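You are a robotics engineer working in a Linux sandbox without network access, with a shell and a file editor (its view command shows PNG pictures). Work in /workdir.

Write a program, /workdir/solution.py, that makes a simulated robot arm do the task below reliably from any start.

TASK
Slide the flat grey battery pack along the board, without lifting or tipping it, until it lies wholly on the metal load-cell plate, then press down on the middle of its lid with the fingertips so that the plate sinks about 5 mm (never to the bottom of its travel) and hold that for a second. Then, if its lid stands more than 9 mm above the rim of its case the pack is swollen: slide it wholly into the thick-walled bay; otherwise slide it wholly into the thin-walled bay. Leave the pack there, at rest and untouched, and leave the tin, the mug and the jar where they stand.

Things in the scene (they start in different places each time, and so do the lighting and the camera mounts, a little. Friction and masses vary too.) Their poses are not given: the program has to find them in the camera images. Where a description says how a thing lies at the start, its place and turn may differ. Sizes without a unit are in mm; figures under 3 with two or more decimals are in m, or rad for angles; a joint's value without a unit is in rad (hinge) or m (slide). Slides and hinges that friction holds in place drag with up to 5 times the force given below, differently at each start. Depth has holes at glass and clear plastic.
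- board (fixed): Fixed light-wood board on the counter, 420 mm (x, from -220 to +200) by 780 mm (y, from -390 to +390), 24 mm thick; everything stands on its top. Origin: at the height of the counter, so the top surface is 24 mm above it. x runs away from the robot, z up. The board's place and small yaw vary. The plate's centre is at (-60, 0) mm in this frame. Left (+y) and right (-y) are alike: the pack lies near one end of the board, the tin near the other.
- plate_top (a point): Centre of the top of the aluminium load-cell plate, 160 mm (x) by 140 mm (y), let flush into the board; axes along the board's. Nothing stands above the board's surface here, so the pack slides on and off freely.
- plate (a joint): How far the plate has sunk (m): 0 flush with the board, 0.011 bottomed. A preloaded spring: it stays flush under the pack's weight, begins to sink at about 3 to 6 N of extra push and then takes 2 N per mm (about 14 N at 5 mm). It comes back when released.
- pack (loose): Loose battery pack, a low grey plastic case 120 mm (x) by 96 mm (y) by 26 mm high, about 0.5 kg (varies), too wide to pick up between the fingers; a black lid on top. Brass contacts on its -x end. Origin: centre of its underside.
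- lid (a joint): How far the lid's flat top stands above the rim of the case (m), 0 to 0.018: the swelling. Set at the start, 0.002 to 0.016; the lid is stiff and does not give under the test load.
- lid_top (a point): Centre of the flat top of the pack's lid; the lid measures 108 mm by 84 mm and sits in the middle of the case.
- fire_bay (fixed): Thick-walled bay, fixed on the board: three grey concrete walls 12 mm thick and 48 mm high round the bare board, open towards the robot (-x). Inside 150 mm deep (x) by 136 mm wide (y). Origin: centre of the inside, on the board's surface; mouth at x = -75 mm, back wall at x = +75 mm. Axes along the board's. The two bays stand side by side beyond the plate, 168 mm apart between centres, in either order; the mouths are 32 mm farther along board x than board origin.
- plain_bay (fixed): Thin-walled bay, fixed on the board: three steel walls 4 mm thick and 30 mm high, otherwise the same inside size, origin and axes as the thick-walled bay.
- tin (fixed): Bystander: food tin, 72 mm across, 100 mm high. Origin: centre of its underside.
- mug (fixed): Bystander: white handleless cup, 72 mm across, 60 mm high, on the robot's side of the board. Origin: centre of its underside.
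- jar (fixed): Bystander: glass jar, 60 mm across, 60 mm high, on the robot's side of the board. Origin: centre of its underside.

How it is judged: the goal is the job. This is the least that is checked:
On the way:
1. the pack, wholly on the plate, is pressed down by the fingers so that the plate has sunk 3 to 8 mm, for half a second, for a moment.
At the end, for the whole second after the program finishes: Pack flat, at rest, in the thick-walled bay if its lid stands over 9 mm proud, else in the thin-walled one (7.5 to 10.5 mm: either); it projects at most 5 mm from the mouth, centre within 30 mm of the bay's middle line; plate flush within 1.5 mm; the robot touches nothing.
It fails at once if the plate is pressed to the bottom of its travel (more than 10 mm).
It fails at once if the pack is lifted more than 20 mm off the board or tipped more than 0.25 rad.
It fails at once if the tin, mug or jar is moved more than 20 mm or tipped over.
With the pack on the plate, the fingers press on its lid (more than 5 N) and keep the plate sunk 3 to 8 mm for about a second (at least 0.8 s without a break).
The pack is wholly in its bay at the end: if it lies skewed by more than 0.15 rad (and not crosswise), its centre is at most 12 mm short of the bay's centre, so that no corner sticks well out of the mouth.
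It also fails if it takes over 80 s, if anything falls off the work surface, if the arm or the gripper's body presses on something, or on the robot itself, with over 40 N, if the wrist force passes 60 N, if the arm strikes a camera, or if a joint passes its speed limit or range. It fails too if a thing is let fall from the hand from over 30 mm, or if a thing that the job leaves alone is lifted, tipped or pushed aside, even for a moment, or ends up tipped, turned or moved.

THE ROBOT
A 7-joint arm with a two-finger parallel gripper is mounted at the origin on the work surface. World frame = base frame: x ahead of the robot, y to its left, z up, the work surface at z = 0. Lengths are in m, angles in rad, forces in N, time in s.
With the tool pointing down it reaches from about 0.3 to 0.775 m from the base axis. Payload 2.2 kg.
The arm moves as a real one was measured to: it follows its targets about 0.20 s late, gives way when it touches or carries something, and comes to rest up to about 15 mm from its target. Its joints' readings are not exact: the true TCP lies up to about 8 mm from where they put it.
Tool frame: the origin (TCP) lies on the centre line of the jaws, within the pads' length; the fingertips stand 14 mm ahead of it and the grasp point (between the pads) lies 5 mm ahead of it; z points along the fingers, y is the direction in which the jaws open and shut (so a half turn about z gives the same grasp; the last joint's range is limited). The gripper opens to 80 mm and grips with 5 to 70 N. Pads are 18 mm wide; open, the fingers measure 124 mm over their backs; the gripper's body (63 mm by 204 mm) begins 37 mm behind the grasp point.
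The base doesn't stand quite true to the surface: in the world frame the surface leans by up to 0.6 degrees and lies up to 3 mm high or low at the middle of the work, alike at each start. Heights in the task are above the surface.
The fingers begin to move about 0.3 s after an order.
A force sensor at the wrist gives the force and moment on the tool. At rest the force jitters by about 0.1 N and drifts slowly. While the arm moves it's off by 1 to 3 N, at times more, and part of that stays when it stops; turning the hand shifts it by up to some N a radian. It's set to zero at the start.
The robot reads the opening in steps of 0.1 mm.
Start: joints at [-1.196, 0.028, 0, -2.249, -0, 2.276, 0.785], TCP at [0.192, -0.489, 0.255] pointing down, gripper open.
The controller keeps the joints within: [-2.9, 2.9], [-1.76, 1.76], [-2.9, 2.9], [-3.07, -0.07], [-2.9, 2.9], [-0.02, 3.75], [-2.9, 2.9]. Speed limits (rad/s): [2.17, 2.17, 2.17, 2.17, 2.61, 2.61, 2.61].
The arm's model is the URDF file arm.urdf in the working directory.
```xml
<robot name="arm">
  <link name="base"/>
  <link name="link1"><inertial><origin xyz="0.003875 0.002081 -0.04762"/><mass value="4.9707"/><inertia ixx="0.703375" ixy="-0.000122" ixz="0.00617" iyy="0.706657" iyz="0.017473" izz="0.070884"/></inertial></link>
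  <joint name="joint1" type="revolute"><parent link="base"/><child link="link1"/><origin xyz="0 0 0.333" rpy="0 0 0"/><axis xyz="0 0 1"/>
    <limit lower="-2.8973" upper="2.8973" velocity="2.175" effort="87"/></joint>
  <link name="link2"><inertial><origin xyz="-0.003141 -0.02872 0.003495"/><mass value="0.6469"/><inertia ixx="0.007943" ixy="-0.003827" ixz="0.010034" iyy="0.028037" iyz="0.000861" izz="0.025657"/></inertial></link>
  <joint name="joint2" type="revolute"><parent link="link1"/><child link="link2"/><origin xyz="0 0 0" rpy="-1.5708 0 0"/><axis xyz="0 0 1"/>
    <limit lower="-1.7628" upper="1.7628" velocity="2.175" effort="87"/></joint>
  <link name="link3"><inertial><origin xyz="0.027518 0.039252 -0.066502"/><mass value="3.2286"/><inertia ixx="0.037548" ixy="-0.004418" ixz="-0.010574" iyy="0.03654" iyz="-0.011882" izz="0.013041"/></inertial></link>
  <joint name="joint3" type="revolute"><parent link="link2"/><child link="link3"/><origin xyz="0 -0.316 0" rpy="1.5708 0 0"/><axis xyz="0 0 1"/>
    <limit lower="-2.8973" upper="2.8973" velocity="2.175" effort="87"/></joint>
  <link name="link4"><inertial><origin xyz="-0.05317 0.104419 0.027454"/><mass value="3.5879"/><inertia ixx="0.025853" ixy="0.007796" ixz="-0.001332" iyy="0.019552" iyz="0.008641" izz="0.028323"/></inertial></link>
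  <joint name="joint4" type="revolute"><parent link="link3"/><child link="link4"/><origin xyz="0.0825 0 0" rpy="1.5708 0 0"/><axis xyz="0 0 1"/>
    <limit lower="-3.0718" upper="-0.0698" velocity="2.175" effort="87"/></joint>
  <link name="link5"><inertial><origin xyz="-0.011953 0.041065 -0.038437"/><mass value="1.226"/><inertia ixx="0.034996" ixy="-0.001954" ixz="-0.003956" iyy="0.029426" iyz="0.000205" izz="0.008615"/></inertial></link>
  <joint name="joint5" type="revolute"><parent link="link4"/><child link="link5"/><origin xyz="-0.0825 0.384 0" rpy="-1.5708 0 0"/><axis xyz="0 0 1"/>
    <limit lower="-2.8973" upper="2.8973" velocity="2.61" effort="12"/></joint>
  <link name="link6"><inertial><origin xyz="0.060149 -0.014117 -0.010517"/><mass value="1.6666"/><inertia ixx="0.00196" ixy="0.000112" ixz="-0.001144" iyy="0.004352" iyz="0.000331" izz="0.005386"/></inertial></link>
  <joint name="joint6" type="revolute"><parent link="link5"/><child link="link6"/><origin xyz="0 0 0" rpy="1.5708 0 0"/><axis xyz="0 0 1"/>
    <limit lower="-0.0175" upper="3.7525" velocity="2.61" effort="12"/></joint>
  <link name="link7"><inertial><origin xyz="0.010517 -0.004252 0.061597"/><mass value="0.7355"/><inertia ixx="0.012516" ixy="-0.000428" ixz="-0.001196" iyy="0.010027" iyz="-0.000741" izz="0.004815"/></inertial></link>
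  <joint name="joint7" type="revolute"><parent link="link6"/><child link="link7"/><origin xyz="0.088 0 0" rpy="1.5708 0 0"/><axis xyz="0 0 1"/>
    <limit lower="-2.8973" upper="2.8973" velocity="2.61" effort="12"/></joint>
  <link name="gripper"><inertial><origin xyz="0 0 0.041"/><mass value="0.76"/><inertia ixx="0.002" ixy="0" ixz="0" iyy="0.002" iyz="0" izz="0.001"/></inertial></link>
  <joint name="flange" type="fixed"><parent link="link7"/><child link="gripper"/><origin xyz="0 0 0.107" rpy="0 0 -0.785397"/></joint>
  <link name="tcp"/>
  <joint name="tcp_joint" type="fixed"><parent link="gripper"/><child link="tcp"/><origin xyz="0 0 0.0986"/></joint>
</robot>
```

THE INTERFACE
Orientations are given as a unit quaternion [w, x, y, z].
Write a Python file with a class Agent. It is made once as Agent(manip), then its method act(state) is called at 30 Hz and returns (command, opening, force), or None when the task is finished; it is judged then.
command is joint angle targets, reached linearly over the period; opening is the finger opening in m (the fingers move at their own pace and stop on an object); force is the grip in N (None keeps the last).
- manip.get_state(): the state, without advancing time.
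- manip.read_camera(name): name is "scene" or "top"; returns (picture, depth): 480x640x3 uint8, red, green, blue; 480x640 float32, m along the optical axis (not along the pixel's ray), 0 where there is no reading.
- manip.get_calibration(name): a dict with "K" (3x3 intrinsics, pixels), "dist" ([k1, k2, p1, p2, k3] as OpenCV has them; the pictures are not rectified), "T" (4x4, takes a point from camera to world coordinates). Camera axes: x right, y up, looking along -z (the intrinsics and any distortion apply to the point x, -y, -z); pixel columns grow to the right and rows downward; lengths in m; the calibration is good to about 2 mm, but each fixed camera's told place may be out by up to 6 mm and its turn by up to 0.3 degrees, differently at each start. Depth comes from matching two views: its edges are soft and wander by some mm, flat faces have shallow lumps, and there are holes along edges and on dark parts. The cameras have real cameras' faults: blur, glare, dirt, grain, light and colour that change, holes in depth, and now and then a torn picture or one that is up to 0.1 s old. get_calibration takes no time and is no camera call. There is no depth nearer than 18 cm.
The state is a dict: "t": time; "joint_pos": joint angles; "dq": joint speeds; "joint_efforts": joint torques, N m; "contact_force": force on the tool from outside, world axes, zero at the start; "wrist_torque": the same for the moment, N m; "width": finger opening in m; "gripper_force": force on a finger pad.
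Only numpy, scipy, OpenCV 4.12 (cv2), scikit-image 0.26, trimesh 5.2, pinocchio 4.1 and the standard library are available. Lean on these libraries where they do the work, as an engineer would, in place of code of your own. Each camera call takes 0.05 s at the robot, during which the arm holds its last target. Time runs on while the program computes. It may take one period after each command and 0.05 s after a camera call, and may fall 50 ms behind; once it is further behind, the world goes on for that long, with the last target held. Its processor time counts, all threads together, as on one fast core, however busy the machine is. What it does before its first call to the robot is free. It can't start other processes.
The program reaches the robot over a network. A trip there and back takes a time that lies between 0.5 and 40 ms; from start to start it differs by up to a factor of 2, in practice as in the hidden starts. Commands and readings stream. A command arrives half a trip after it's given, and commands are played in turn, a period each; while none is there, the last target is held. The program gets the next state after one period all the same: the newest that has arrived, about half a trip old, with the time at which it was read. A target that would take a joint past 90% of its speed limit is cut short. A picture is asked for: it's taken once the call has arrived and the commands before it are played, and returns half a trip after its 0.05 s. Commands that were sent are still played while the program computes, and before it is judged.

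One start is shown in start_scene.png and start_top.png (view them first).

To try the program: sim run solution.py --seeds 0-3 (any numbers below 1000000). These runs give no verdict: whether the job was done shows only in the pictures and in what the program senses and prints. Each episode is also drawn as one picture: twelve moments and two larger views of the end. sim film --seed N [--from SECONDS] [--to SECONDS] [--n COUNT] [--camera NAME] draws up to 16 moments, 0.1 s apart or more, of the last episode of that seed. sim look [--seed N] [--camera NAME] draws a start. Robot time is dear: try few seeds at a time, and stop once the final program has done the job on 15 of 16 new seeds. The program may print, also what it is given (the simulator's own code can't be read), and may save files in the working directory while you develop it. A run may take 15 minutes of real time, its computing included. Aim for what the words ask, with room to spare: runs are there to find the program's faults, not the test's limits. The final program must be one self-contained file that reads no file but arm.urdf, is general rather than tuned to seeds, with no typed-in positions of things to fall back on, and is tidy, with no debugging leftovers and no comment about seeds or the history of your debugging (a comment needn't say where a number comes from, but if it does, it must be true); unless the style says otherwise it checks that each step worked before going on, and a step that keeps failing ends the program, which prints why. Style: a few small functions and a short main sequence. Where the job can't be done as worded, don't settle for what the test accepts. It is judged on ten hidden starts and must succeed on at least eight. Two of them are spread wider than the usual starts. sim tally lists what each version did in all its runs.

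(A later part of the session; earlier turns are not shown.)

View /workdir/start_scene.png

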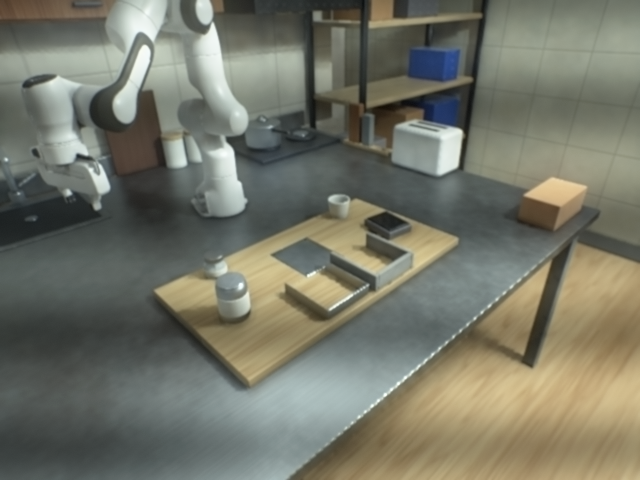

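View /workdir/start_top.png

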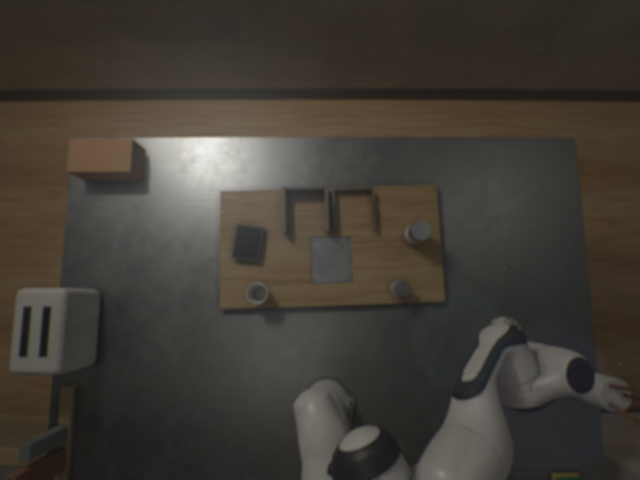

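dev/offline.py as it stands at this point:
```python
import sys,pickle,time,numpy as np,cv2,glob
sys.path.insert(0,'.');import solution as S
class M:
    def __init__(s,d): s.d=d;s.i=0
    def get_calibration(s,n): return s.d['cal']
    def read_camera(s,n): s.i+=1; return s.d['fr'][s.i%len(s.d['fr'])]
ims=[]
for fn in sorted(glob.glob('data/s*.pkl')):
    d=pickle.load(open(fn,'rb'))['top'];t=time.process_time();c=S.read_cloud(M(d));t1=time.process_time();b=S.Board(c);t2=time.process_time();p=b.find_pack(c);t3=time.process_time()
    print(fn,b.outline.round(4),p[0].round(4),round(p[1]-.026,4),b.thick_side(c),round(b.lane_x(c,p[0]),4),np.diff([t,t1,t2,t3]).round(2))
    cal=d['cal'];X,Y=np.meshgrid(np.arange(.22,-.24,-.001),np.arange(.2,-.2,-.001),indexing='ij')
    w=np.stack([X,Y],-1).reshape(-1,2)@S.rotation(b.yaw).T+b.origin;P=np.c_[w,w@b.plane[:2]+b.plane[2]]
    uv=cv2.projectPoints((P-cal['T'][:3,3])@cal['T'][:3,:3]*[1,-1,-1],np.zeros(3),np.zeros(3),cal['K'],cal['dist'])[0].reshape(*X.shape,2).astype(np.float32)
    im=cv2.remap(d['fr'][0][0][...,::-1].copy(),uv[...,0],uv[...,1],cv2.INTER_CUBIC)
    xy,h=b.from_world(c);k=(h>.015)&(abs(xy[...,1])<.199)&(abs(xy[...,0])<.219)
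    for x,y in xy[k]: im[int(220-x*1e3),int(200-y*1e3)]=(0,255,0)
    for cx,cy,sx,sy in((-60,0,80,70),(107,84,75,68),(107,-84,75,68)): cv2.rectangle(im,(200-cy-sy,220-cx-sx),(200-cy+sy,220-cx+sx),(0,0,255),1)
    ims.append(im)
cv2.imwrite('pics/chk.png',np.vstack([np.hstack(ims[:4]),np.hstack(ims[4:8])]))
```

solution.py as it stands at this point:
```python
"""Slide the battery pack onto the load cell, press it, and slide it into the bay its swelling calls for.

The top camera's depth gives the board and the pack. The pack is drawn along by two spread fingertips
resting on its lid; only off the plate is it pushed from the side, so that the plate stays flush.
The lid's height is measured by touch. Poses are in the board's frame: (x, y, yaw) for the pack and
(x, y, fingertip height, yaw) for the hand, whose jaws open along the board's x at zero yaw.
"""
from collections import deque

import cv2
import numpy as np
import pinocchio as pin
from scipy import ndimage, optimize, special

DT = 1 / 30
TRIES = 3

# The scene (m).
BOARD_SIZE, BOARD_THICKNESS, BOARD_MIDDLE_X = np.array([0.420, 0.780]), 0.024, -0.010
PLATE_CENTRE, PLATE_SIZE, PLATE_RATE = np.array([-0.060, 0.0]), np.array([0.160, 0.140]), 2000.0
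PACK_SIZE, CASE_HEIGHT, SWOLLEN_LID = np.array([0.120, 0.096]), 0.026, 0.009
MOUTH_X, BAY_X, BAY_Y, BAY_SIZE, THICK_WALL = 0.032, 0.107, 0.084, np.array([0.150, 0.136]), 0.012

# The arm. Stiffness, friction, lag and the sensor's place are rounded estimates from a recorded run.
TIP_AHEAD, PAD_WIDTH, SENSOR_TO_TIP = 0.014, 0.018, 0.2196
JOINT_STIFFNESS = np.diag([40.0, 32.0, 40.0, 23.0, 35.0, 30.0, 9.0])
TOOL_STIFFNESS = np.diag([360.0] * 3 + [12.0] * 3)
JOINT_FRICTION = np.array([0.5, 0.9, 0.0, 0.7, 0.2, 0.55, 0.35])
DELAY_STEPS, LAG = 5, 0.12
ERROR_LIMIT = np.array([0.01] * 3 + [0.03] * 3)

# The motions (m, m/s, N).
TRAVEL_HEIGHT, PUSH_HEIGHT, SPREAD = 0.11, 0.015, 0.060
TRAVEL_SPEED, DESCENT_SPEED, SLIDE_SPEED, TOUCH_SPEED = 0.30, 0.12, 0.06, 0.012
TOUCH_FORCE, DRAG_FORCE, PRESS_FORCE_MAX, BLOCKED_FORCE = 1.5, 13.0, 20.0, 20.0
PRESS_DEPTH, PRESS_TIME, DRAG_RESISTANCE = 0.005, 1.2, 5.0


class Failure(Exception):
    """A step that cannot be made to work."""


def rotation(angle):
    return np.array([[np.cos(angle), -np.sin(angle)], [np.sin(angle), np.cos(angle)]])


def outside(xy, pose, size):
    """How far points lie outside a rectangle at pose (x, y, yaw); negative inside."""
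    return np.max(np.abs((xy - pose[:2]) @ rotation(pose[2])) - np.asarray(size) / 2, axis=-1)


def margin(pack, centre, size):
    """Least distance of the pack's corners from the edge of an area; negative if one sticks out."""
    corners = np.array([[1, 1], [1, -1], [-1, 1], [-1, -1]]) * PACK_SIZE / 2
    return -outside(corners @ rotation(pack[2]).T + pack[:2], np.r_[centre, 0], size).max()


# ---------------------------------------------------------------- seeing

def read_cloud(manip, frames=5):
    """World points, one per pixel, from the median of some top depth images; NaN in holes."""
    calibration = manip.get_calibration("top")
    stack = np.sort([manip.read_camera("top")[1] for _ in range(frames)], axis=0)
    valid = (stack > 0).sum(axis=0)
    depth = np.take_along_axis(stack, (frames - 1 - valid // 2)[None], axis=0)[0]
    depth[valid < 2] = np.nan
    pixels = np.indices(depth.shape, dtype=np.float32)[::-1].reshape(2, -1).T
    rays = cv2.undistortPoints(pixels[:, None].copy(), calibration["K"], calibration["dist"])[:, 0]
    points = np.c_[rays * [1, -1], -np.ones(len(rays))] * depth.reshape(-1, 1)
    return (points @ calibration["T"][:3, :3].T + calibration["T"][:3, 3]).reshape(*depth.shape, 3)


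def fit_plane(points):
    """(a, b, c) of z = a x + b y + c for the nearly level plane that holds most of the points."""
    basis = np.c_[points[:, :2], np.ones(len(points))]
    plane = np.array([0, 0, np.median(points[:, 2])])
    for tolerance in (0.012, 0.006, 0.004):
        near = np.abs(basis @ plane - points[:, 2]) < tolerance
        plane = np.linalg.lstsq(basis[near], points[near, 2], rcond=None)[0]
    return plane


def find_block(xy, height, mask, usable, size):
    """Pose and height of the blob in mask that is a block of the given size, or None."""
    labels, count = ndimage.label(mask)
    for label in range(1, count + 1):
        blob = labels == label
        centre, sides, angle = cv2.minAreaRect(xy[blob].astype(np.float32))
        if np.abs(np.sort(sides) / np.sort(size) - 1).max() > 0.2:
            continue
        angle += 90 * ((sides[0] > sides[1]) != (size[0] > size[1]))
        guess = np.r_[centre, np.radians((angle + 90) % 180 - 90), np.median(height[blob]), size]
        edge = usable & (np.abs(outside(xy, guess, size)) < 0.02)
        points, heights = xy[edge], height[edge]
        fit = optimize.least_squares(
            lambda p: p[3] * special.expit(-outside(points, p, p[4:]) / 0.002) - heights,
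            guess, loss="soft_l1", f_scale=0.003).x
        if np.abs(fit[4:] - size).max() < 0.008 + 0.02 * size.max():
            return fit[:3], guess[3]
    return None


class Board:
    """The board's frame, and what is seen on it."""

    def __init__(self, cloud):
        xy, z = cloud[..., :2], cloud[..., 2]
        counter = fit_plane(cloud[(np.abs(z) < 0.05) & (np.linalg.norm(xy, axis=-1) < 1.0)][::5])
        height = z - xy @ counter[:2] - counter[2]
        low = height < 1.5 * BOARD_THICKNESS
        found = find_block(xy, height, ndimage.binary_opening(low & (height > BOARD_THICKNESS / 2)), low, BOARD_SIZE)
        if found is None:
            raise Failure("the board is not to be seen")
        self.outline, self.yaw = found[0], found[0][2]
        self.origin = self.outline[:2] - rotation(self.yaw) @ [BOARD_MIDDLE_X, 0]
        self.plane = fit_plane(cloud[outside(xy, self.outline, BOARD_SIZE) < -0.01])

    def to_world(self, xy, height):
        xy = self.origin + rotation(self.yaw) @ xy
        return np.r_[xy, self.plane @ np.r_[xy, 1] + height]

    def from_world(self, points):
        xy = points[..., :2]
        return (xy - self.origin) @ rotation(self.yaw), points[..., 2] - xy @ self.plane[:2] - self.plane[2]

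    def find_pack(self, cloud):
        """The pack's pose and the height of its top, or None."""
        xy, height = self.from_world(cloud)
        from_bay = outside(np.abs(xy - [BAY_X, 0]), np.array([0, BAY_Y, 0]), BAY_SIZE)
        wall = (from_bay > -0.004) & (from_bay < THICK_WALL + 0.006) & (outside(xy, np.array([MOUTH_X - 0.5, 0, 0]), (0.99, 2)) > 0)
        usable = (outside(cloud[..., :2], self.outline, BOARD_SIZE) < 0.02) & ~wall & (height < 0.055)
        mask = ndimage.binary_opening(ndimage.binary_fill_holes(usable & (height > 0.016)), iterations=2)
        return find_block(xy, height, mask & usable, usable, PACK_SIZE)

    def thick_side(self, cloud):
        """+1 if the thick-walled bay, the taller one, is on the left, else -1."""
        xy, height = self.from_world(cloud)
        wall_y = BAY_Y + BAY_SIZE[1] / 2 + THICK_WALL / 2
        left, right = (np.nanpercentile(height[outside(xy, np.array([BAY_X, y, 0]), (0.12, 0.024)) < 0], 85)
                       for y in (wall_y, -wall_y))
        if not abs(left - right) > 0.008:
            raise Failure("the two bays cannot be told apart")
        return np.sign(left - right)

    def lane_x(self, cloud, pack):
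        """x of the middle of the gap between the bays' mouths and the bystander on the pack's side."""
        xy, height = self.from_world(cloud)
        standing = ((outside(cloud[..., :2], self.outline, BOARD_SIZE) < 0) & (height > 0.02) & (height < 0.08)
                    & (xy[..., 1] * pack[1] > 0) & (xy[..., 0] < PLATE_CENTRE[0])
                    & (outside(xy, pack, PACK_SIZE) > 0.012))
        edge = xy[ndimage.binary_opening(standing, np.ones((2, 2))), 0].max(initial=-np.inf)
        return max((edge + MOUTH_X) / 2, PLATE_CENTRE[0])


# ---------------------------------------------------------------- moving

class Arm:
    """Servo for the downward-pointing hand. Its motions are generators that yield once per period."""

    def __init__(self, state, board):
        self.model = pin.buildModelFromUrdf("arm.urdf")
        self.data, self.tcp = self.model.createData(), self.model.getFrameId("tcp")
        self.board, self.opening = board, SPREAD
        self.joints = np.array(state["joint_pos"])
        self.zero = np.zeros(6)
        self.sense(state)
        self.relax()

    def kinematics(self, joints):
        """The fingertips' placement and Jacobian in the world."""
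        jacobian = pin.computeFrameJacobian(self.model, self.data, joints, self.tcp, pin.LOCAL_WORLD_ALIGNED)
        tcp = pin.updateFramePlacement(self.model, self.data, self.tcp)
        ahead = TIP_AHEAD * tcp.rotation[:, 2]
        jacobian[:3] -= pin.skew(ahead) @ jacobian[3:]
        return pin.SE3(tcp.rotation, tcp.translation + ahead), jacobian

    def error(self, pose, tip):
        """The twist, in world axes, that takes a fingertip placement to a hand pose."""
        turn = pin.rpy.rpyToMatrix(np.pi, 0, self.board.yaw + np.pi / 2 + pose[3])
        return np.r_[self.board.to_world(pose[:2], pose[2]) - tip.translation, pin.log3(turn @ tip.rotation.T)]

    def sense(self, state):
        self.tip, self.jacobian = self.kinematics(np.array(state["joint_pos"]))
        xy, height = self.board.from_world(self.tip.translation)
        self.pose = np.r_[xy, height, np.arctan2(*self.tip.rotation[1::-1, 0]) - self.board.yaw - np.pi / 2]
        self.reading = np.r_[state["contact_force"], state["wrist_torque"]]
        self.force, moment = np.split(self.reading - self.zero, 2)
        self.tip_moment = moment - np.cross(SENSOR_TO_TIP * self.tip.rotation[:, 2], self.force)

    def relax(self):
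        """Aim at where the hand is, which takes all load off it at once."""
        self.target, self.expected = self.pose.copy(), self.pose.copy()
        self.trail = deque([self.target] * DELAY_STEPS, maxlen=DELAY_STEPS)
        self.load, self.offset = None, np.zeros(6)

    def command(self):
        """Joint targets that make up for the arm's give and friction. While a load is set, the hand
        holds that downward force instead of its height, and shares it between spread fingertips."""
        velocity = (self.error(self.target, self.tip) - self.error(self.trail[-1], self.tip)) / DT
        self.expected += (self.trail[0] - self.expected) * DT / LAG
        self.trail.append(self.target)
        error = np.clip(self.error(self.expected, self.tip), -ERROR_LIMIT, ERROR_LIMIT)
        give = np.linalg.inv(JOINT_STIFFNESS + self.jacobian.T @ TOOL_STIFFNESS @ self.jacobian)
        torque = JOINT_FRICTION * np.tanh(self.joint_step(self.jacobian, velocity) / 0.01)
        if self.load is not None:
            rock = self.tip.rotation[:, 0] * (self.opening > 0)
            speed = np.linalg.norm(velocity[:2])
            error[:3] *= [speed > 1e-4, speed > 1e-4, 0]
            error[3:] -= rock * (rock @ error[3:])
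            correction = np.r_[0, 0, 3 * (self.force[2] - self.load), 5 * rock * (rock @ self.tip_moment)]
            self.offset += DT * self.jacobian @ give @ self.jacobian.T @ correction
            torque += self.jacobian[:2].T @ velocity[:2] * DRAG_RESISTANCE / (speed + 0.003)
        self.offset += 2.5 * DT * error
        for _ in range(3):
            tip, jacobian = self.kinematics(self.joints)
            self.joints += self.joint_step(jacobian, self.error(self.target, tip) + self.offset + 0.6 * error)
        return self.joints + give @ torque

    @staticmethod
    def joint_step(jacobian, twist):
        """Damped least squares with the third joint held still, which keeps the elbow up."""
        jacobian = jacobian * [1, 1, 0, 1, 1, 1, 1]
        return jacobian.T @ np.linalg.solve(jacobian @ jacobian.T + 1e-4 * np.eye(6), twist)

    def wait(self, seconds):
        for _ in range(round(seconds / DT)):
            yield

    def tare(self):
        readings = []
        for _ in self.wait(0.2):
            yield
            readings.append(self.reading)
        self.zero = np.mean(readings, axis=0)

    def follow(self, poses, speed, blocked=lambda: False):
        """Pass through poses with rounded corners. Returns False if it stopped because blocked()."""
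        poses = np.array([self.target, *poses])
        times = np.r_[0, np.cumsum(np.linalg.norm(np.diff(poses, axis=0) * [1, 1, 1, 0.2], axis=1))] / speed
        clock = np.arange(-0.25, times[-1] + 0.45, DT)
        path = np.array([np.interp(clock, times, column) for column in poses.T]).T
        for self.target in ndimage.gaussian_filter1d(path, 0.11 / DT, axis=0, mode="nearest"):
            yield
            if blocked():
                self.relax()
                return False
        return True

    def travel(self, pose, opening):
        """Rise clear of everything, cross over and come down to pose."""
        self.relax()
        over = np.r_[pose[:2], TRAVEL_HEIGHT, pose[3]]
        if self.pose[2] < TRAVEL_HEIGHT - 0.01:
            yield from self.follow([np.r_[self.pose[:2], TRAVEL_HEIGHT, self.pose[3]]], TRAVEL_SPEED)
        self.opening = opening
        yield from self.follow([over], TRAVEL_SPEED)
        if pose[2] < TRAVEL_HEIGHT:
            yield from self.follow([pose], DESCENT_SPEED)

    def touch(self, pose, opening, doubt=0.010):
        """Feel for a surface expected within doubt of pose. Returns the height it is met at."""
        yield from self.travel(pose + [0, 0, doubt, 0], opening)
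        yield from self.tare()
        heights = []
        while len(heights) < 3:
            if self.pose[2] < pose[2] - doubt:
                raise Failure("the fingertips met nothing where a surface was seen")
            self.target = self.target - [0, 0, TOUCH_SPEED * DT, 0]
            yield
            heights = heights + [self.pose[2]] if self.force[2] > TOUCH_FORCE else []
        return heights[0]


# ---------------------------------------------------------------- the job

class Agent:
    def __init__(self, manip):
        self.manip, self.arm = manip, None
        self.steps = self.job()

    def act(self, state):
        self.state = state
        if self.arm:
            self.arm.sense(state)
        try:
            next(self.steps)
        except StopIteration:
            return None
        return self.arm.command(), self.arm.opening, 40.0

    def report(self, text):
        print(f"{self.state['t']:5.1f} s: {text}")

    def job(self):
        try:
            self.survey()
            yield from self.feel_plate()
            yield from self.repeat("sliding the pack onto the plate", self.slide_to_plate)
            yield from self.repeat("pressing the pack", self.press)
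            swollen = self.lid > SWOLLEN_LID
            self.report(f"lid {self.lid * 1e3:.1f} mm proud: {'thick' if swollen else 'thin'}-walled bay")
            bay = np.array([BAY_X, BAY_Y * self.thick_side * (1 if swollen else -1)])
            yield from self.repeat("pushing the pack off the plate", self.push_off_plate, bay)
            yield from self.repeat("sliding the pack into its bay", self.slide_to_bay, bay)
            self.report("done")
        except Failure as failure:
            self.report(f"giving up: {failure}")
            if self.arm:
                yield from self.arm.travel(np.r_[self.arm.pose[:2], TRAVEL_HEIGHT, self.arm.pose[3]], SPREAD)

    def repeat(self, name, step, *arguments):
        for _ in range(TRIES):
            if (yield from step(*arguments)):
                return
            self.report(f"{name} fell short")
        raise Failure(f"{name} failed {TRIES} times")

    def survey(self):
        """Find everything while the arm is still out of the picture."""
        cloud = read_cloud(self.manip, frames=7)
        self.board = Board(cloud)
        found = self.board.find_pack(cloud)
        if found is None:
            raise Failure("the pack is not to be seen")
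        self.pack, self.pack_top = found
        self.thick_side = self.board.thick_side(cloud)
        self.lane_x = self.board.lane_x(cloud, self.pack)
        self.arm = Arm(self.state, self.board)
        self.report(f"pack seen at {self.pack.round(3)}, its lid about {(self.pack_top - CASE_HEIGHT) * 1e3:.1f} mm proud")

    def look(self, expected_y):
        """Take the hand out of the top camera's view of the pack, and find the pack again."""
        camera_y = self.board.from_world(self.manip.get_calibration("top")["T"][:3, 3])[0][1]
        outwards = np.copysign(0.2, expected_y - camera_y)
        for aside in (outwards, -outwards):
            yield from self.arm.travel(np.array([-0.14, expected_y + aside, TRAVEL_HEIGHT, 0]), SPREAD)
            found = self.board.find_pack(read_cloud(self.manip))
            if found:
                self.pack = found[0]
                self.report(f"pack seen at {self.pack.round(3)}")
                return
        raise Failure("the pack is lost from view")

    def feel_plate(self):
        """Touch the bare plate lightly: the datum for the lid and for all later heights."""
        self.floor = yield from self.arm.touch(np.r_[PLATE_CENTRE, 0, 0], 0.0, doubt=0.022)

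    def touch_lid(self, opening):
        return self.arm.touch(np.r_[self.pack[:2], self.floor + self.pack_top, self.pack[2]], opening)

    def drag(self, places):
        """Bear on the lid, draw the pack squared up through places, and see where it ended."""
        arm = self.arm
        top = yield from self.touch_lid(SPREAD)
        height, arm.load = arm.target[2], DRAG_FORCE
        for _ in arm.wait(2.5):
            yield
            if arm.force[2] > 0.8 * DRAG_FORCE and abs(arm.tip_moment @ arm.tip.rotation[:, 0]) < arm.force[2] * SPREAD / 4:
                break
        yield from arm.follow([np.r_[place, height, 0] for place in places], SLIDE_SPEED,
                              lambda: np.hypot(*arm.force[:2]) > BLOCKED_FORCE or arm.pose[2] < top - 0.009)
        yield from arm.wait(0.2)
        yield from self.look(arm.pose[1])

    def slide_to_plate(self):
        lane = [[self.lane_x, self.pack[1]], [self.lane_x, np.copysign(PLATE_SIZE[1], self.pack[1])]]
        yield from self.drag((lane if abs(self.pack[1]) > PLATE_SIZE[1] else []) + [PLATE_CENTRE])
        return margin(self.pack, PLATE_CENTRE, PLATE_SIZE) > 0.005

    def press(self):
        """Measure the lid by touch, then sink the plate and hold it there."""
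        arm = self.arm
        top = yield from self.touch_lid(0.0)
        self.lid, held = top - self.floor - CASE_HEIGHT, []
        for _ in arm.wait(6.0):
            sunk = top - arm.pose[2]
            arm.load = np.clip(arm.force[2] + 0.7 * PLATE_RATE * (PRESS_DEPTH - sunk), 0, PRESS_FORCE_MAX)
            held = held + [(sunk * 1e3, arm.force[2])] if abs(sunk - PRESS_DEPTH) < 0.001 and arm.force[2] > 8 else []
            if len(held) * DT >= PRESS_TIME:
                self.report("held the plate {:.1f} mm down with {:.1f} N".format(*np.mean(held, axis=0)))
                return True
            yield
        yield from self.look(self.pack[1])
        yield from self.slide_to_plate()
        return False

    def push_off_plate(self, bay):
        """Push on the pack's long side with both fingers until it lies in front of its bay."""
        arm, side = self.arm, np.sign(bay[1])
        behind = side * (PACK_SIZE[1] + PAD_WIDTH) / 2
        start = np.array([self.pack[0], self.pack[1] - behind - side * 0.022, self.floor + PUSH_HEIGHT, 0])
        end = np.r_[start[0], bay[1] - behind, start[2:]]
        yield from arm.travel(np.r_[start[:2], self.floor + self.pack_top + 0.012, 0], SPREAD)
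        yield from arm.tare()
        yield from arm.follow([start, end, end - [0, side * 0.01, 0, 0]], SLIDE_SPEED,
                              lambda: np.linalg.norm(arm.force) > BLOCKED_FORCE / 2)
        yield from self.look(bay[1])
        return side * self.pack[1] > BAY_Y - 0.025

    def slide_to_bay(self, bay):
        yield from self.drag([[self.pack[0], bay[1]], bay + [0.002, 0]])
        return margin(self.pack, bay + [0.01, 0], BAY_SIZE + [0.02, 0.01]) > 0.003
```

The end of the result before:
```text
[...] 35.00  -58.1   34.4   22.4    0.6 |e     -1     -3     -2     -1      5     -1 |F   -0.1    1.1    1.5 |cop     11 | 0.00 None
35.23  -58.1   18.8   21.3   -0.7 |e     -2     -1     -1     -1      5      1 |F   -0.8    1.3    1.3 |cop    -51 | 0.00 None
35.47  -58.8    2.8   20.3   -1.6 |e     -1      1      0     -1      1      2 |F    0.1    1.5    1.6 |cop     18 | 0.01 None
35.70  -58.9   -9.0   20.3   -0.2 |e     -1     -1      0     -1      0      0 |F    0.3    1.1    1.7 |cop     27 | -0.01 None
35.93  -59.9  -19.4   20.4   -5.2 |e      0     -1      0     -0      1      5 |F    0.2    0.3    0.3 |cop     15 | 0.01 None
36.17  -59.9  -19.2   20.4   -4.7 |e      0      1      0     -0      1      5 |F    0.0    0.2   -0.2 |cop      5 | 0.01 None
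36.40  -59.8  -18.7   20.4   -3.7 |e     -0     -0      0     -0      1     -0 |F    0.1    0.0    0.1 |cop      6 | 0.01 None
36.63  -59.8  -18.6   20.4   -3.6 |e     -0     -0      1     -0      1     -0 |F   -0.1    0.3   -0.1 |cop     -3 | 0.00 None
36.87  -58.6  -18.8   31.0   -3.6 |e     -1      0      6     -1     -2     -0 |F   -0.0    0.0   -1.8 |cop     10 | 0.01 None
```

```bash
cd /workdir; python - <<'E'
s=open('solution.py').read()
def rep(a,b):
    global s
    assert s.count(a)==1,a
    s=s.replace(a,b)
rep("0.11, 0.015, 0.060","0.135, 0.015, 0.060")
rep("0.30, 0.12, 0.06, 0.012","0.30, 0.14, 0.06, 0.012")
rep("= 1.5, 13.0, 20.0, 20.0","= 2.5, 13.0, 20.0, 20.0")
rep('''def margin(pack, centre, size):
    """Least distance of the pack's corners from the edge of an area; negative if one sticks out."""
    corners = np.array([[1, 1], [1, -1], [-1, 1], [-1, -1]]) * PACK_SIZE / 2
    return -outside(corners @ rotation(pack[2]).T + pack[:2], np.r_[centre, 0], size).max()
''','''def corners(pack):
    return (np.array([[1, 1], [1, -1], [-1, 1], [-1, -1]]) * PACK_SIZE / 2) @ rotation(pack[2]).T + pack[:2]
''')
rep("return margin(self.pack, PLATE_CENTRE, PLATE_SIZE) > 0.005","return outside(corners(self.pack), np.r_[PLATE_CENTRE, 0], PLATE_SIZE).max() < -0.005")
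rep("return margin(self.pack, bay + [0.01, 0], BAY_SIZE + [0.02, 0.01]) > 0.003","return corners(self.pack)[:, 0].min() > MOUTH_X + 0.003 and abs(self.pack[1] - bay[1]) < 0.025")
rep(" & (outside(xy, np.array([MOUTH_X - 0.5, 0, 0]), (0.99, 2)) > 0)"," & (xy[..., 0] > MOUTH_X - 0.005)")
rep("        wall = (from_bay > -0.004) & (from_bay < THICK_WALL + 0.006) & (xy[..., 0] > MOUTH_X - 0.005)\n",
"        wall = (from_bay > -0.004) & (from_bay < THICK_WALL + 0.006) & (xy[..., 0] > MOUTH_X - 0.005)\n")
rep('''        from_bay = outside(np.abs(xy - [BAY_X, 0]), np.array([0, BAY_Y, 0]), BAY_SIZE)
''','''        from_bay = np.maximum(xy[..., 0] - BAY_X - BAY_SIZE[0] / 2,
                              np.abs(np.abs(xy[..., 1]) - BAY_Y) - BAY_SIZE[1] / 2)
''')
rep('''        self.zero = np.zeros(6)
        self.sense(state)
''','''        self.bias, self.zero = np.zeros((2, 3)), np.zeros((2, 3))
        self.sense(state)
        self.unloaded = [(self.tip.rotation, self.reading)]
''')
rep('''        self.reading = np.r_[state["contact_force"], state["wrist_torque"]]
        self.force, moment = np.split(self.reading - self.zero, 2)
''','''        self.reading = np.array([state["contact_force"], state["wrist_torque"]])
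        self.force, moment = self.reading - self.bias @ self.tip.rotation.T - self.zero
''')
rep('''    def tare(self):
''','''    def tare(self):
        """Zero the wrist sensor, allowing for the part of its offset that turns with the hand."""
''')
rep('''        self.zero = np.mean(readings, axis=0)
''','''        mean = np.mean(readings, axis=0)
        self.unloaded.append((self.tip.rotation, mean))
        basis = np.vstack([np.c_[turn, np.eye(3)] for turn, _ in self.unloaded])
        values = np.vstack([reading.T for _, reading in self.unloaded])
        self.bias = np.linalg.lstsq(basis, values, rcond=0.1)[0][:3].T
        self.zero = mean - self.bias @ self.tip.rotation.T
''')
rep('''        while len(heights) < 3:
''','''        while len(heights) < 3 or heights[-3] - heights[-1] > TOUCH_SPEED * DT:
''')
rep("        return heights[0]\n","        return heights[-3]\n")
rep('''        """Touch the bare plate lightly: the datum for the lid and for all later heights."""
        self.floor = yield from self.arm.touch(np.r_[PLATE_CENTRE, 0, 0], 0.0, doubt=0.022)''',
'''        """Touch the bare plate, the datum for all later heights, where the hand's body clears the bays."""
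        spot = np.array([MOUTH_X - BODY_LENGTH / 2 - 0.03, 0, 0, 0])
        self.floor = yield from self.arm.touch(spot, 0.0, doubt=0.022)''')
rep("TIP_AHEAD, PAD_WIDTH, SENSOR_TO_TIP = 0.014, 0.018, 0.2196","TIP_AHEAD, PAD_WIDTH, BODY_LENGTH, SENSOR_TO_TIP = 0.014, 0.018, 0.204, 0.22")
rep("side * 0.022,","side * 0.03,")
rep('''        yield from arm.follow([start, end, end - [0, side * 0.01, 0, 0]], SLIDE_SPEED,
                              lambda: np.linalg.norm(arm.force) > BLOCKED_FORCE / 2)
''','''        yield from arm.follow([start, end], SLIDE_SPEED, lambda: np.linalg.norm(arm.force) > BLOCKED_FORCE / 2)
''')
rep("BAY_Y - 0.025\n","BAY_Y - 0.03\n")
open('solution.py','w').write(s)
E
cat > dev/summ.py <<'E'
import pickle,numpy as np,sys
for fn in sys.argv[1:]:
    L=pickle.load(open(fn,'rb'));A=lambda k:np.array([l[k] for l in L])
    t,F,m,P,e,w=map(A,['t','F','m','pose','e','w']);ld=np.array([l['load']==13.0 for l in L]);v=np.linalg.norm(np.gradient(P[:,:2],axis=0),axis=1)*30
    from scipy import ndimage
    lab,n=ndimage.label(ld&(w>.03));o=fn[-12:-4]
    for i in range(1,n+1):
        k=(lab==i)&(v>.01);cop=abs(m[k,0]/F[k,2]);h=np.hypot(*F[k,:2].T)
        o+=f" | level {((lab==i)&(t<t[k][0])).sum()/30:.1f}s H {np.median(h):.1f}/{h.max():.1f} N {F[k,2].min():.0f}-{F[lab==i,2].max():.0f} 1fing {(cop>.033).sum()/30:.1f}s e {abs(e[k,:2]).max()*1e3:.0f}"
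    j=np.argmax((F[:,2]>2.5)&(P[:,2]<.022)&(t>6));o+=f" | floor {P[j,2]*1e3:.1f} cop {m[j+1,0]/F[j+1,2]*1e3:.0f} qmax {abs(A('q')[:,6]).max():.1f} q4 {A('q')[:,3].max():.2f}"
    print(o)
E
OMP_NUM_THREADS=1 python dev/offline.py; rm data/log_*; cat solution.py dev/tail.py > dev/logged.py; sim run dev/logged.py --seeds 0,2,6,7 ; python dev/summ.py $(ls -tr data/log_*)
```

```text
data/s0.pkl [ 0.6002 -0.0061 -0.0798] [-0.0206  0.2852  0.2982] 0.0108 -1.0 -0.0597 [0.28 0.29 0.17]
data/s1.pkl [ 0.5562 -0.0219  0.0705] [ 0.003  -0.2888 -0.304 ] 0.008 -1.0 -0.0526 [0.15 0.35 0.21]
data/s2.pkl [ 0.5398  0.0115 -0.0657] [0.019  0.2725 0.3879] 0.0036 -1.0 -0.0517 [0.13 0.29 0.19]
data/s3.pkl [0.4763 0.0383 0.0114] [ 0.0174 -0.2676 -0.1696] 0.0059 -1.0 -0.0598 [0.12 0.31 0.19]
data/s4.pkl [ 0.5661 -0.0558 -0.072 ] [0.0258 0.2959 0.3678] 0.0085 -1.0 -0.0522 [0.12 0.29 0.18]
data/s5.pkl [ 0.5305 -0.0533 -0.0387] [ 0.0072 -0.2686 -0.078 ] 0.0102 1.0 -0.0511 [0.1  0.31 0.17]
data/s6.pkl [ 0.5031 -0.0563 -0.015 ] [ 0.038   0.2882 -0.3655] 0.009 1.0 -0.0568 [0.11 0.29 0.18]
data/s7.pkl [ 0.4656  0.0698 -0.0408] [0.005  0.2762 0.3964] 0.0078 -1.0 -0.06 [0.11 0.29 0.21]
seed 0: ran (54.51 s, 0.42 s of it while the program computed)
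  peaks (forces smoothed over 0.04 s; joint_speed as a share of its limit): {'wrist_N': 16.82, 'joint_speed': 0.45}
  printed:
      0.0 s: pack seen at [-0.021  0.285  0.298], its lid about 11.1 mm proud
     24.1 s: pack seen at [-0.062  0.003 -0.056]
     30.8 s: held the plate 4.7 mm down with 13.2 N
     30.8 s: lid 11.7 mm proud: thick-walled bay
     40.4 s: pack seen at [-0.06  -0.077 -0.054]
     52.8 s: pack seen at [ 0.114 -0.085  0.036]
     52.8 s: done
    data/log_3378784.pkl
seed 2: ran (55.83 s, 0.38 s of it while the program computed)
  peaks (forces smoothed over 0.04 s; joint_speed as a share of its limit): {'wrist_N': 17.43, 'joint_speed': 0.43}
  printed:
      0.0 s: pack seen at [0.019 0.272 0.388], its lid about 3.7 mm proud
     25.2 s: pack seen at [-0.062  0.009 -0.131]
     31.9 s: held the plate 4.7 mm down with 12.1 N
     31.9 s: lid 4.8 mm proud: thin-walled bay
     41.3 s: pack seen at [-0.065  0.088 -0.017]
     54.2 s: pack seen at [ 0.106  0.086 -0.013]
     54.2 s: done
    data/log_3316487.pkl
seed 6: ran (55.77 s, 0.47 s of it while the program computed)
  peaks (forces smoothed over 0.04 s; joint_speed as a share of its limit): {'wrist_N': 16.89, 'joint_speed': 0.46}
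  printed:
      0.0 s: pack seen at [ 0.038  0.288 -0.366], its lid about 9.1 mm proud
     25.5 s: pack seen at [-0.058  0.008 -0.077]
     32.3 s: held the plate 4.7 mm down with 13.6 N
     32.3 s: lid 10.3 mm proud: thick-walled bay
     41.7 s: pack seen at [-0.061  0.083 -0.04 ]
     54.1 s: pack seen at [0.104 0.088 0.016]
     54.1 s: done
    data/log_3574078.pkl
seed 7: ran (54.74 s, 0.42 s of it while the program computed)
  peaks (forces smoothed over 0.04 s; joint_speed as a share of its limit): {'wrist_N': 16.7, 'joint_speed': 0.5}
  printed:
      0.0 s: pack seen at [0.005 0.276 0.399], its lid about 7.8 mm proud
     24.3 s: pack seen at [-0.059 -0.001 -0.014]
     31.1 s: held the plate 4.7 mm down with 13.6 N
     31.1 s: lid 8.9 mm proud: thin-walled bay
     40.6 s: pack seen at [-0.06   0.083 -0.011]
     53.1 s: pack seen at [0.105 0.086 0.02 ]
     53.1 s: done
    data/log_3171396.pkl
seed 0 drawn, picture: /workdir/pics/film_16_0.png
seed 2 drawn, picture: /workdir/pics/film_16_2.png
seed 6 drawn, picture: /workdir/pics/film_16_6.png
seed 7 drawn, picture: /workdir/pics/film_16_7.png
4 run
_3378784 | level 2.0s H 4.0/5.1 N 7-17 1fing 0.6s e 5 | level 1.7s H 3.9/4.8 N 12-16 1fing 0.2s e 3 | floor 1.3 cop -14 qmax 1.3 q4 -1.47
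_3574078 | level 2.6s H 4.7/5.7 N 7-17 1fing 1.0s e 6 | level 1.8s H 4.5/5.5 N 12-15 1fing 0.3s e 3 | floor 0.0 cop -11 qmax 1.4 q4 -1.93
_3171396 | level 2.0s H 3.9/4.7 N 7-17 1fing 0.5s e 3 | level 1.8s H 3.9/4.7 N 12-15 1fing 0.3s e 4 | floor 4.4 cop -12 qmax 0.8 q4 -2.00
_3316487 | level 2.2s H 5.5/6.4 N 6-17 1fing 0.6s e 6 | level 2.0s H 5.2/5.8 N 10-16 1fing 0.3s e 3 | floor -4.8 cop -2 qmax 0.8 q4 -1.72
```

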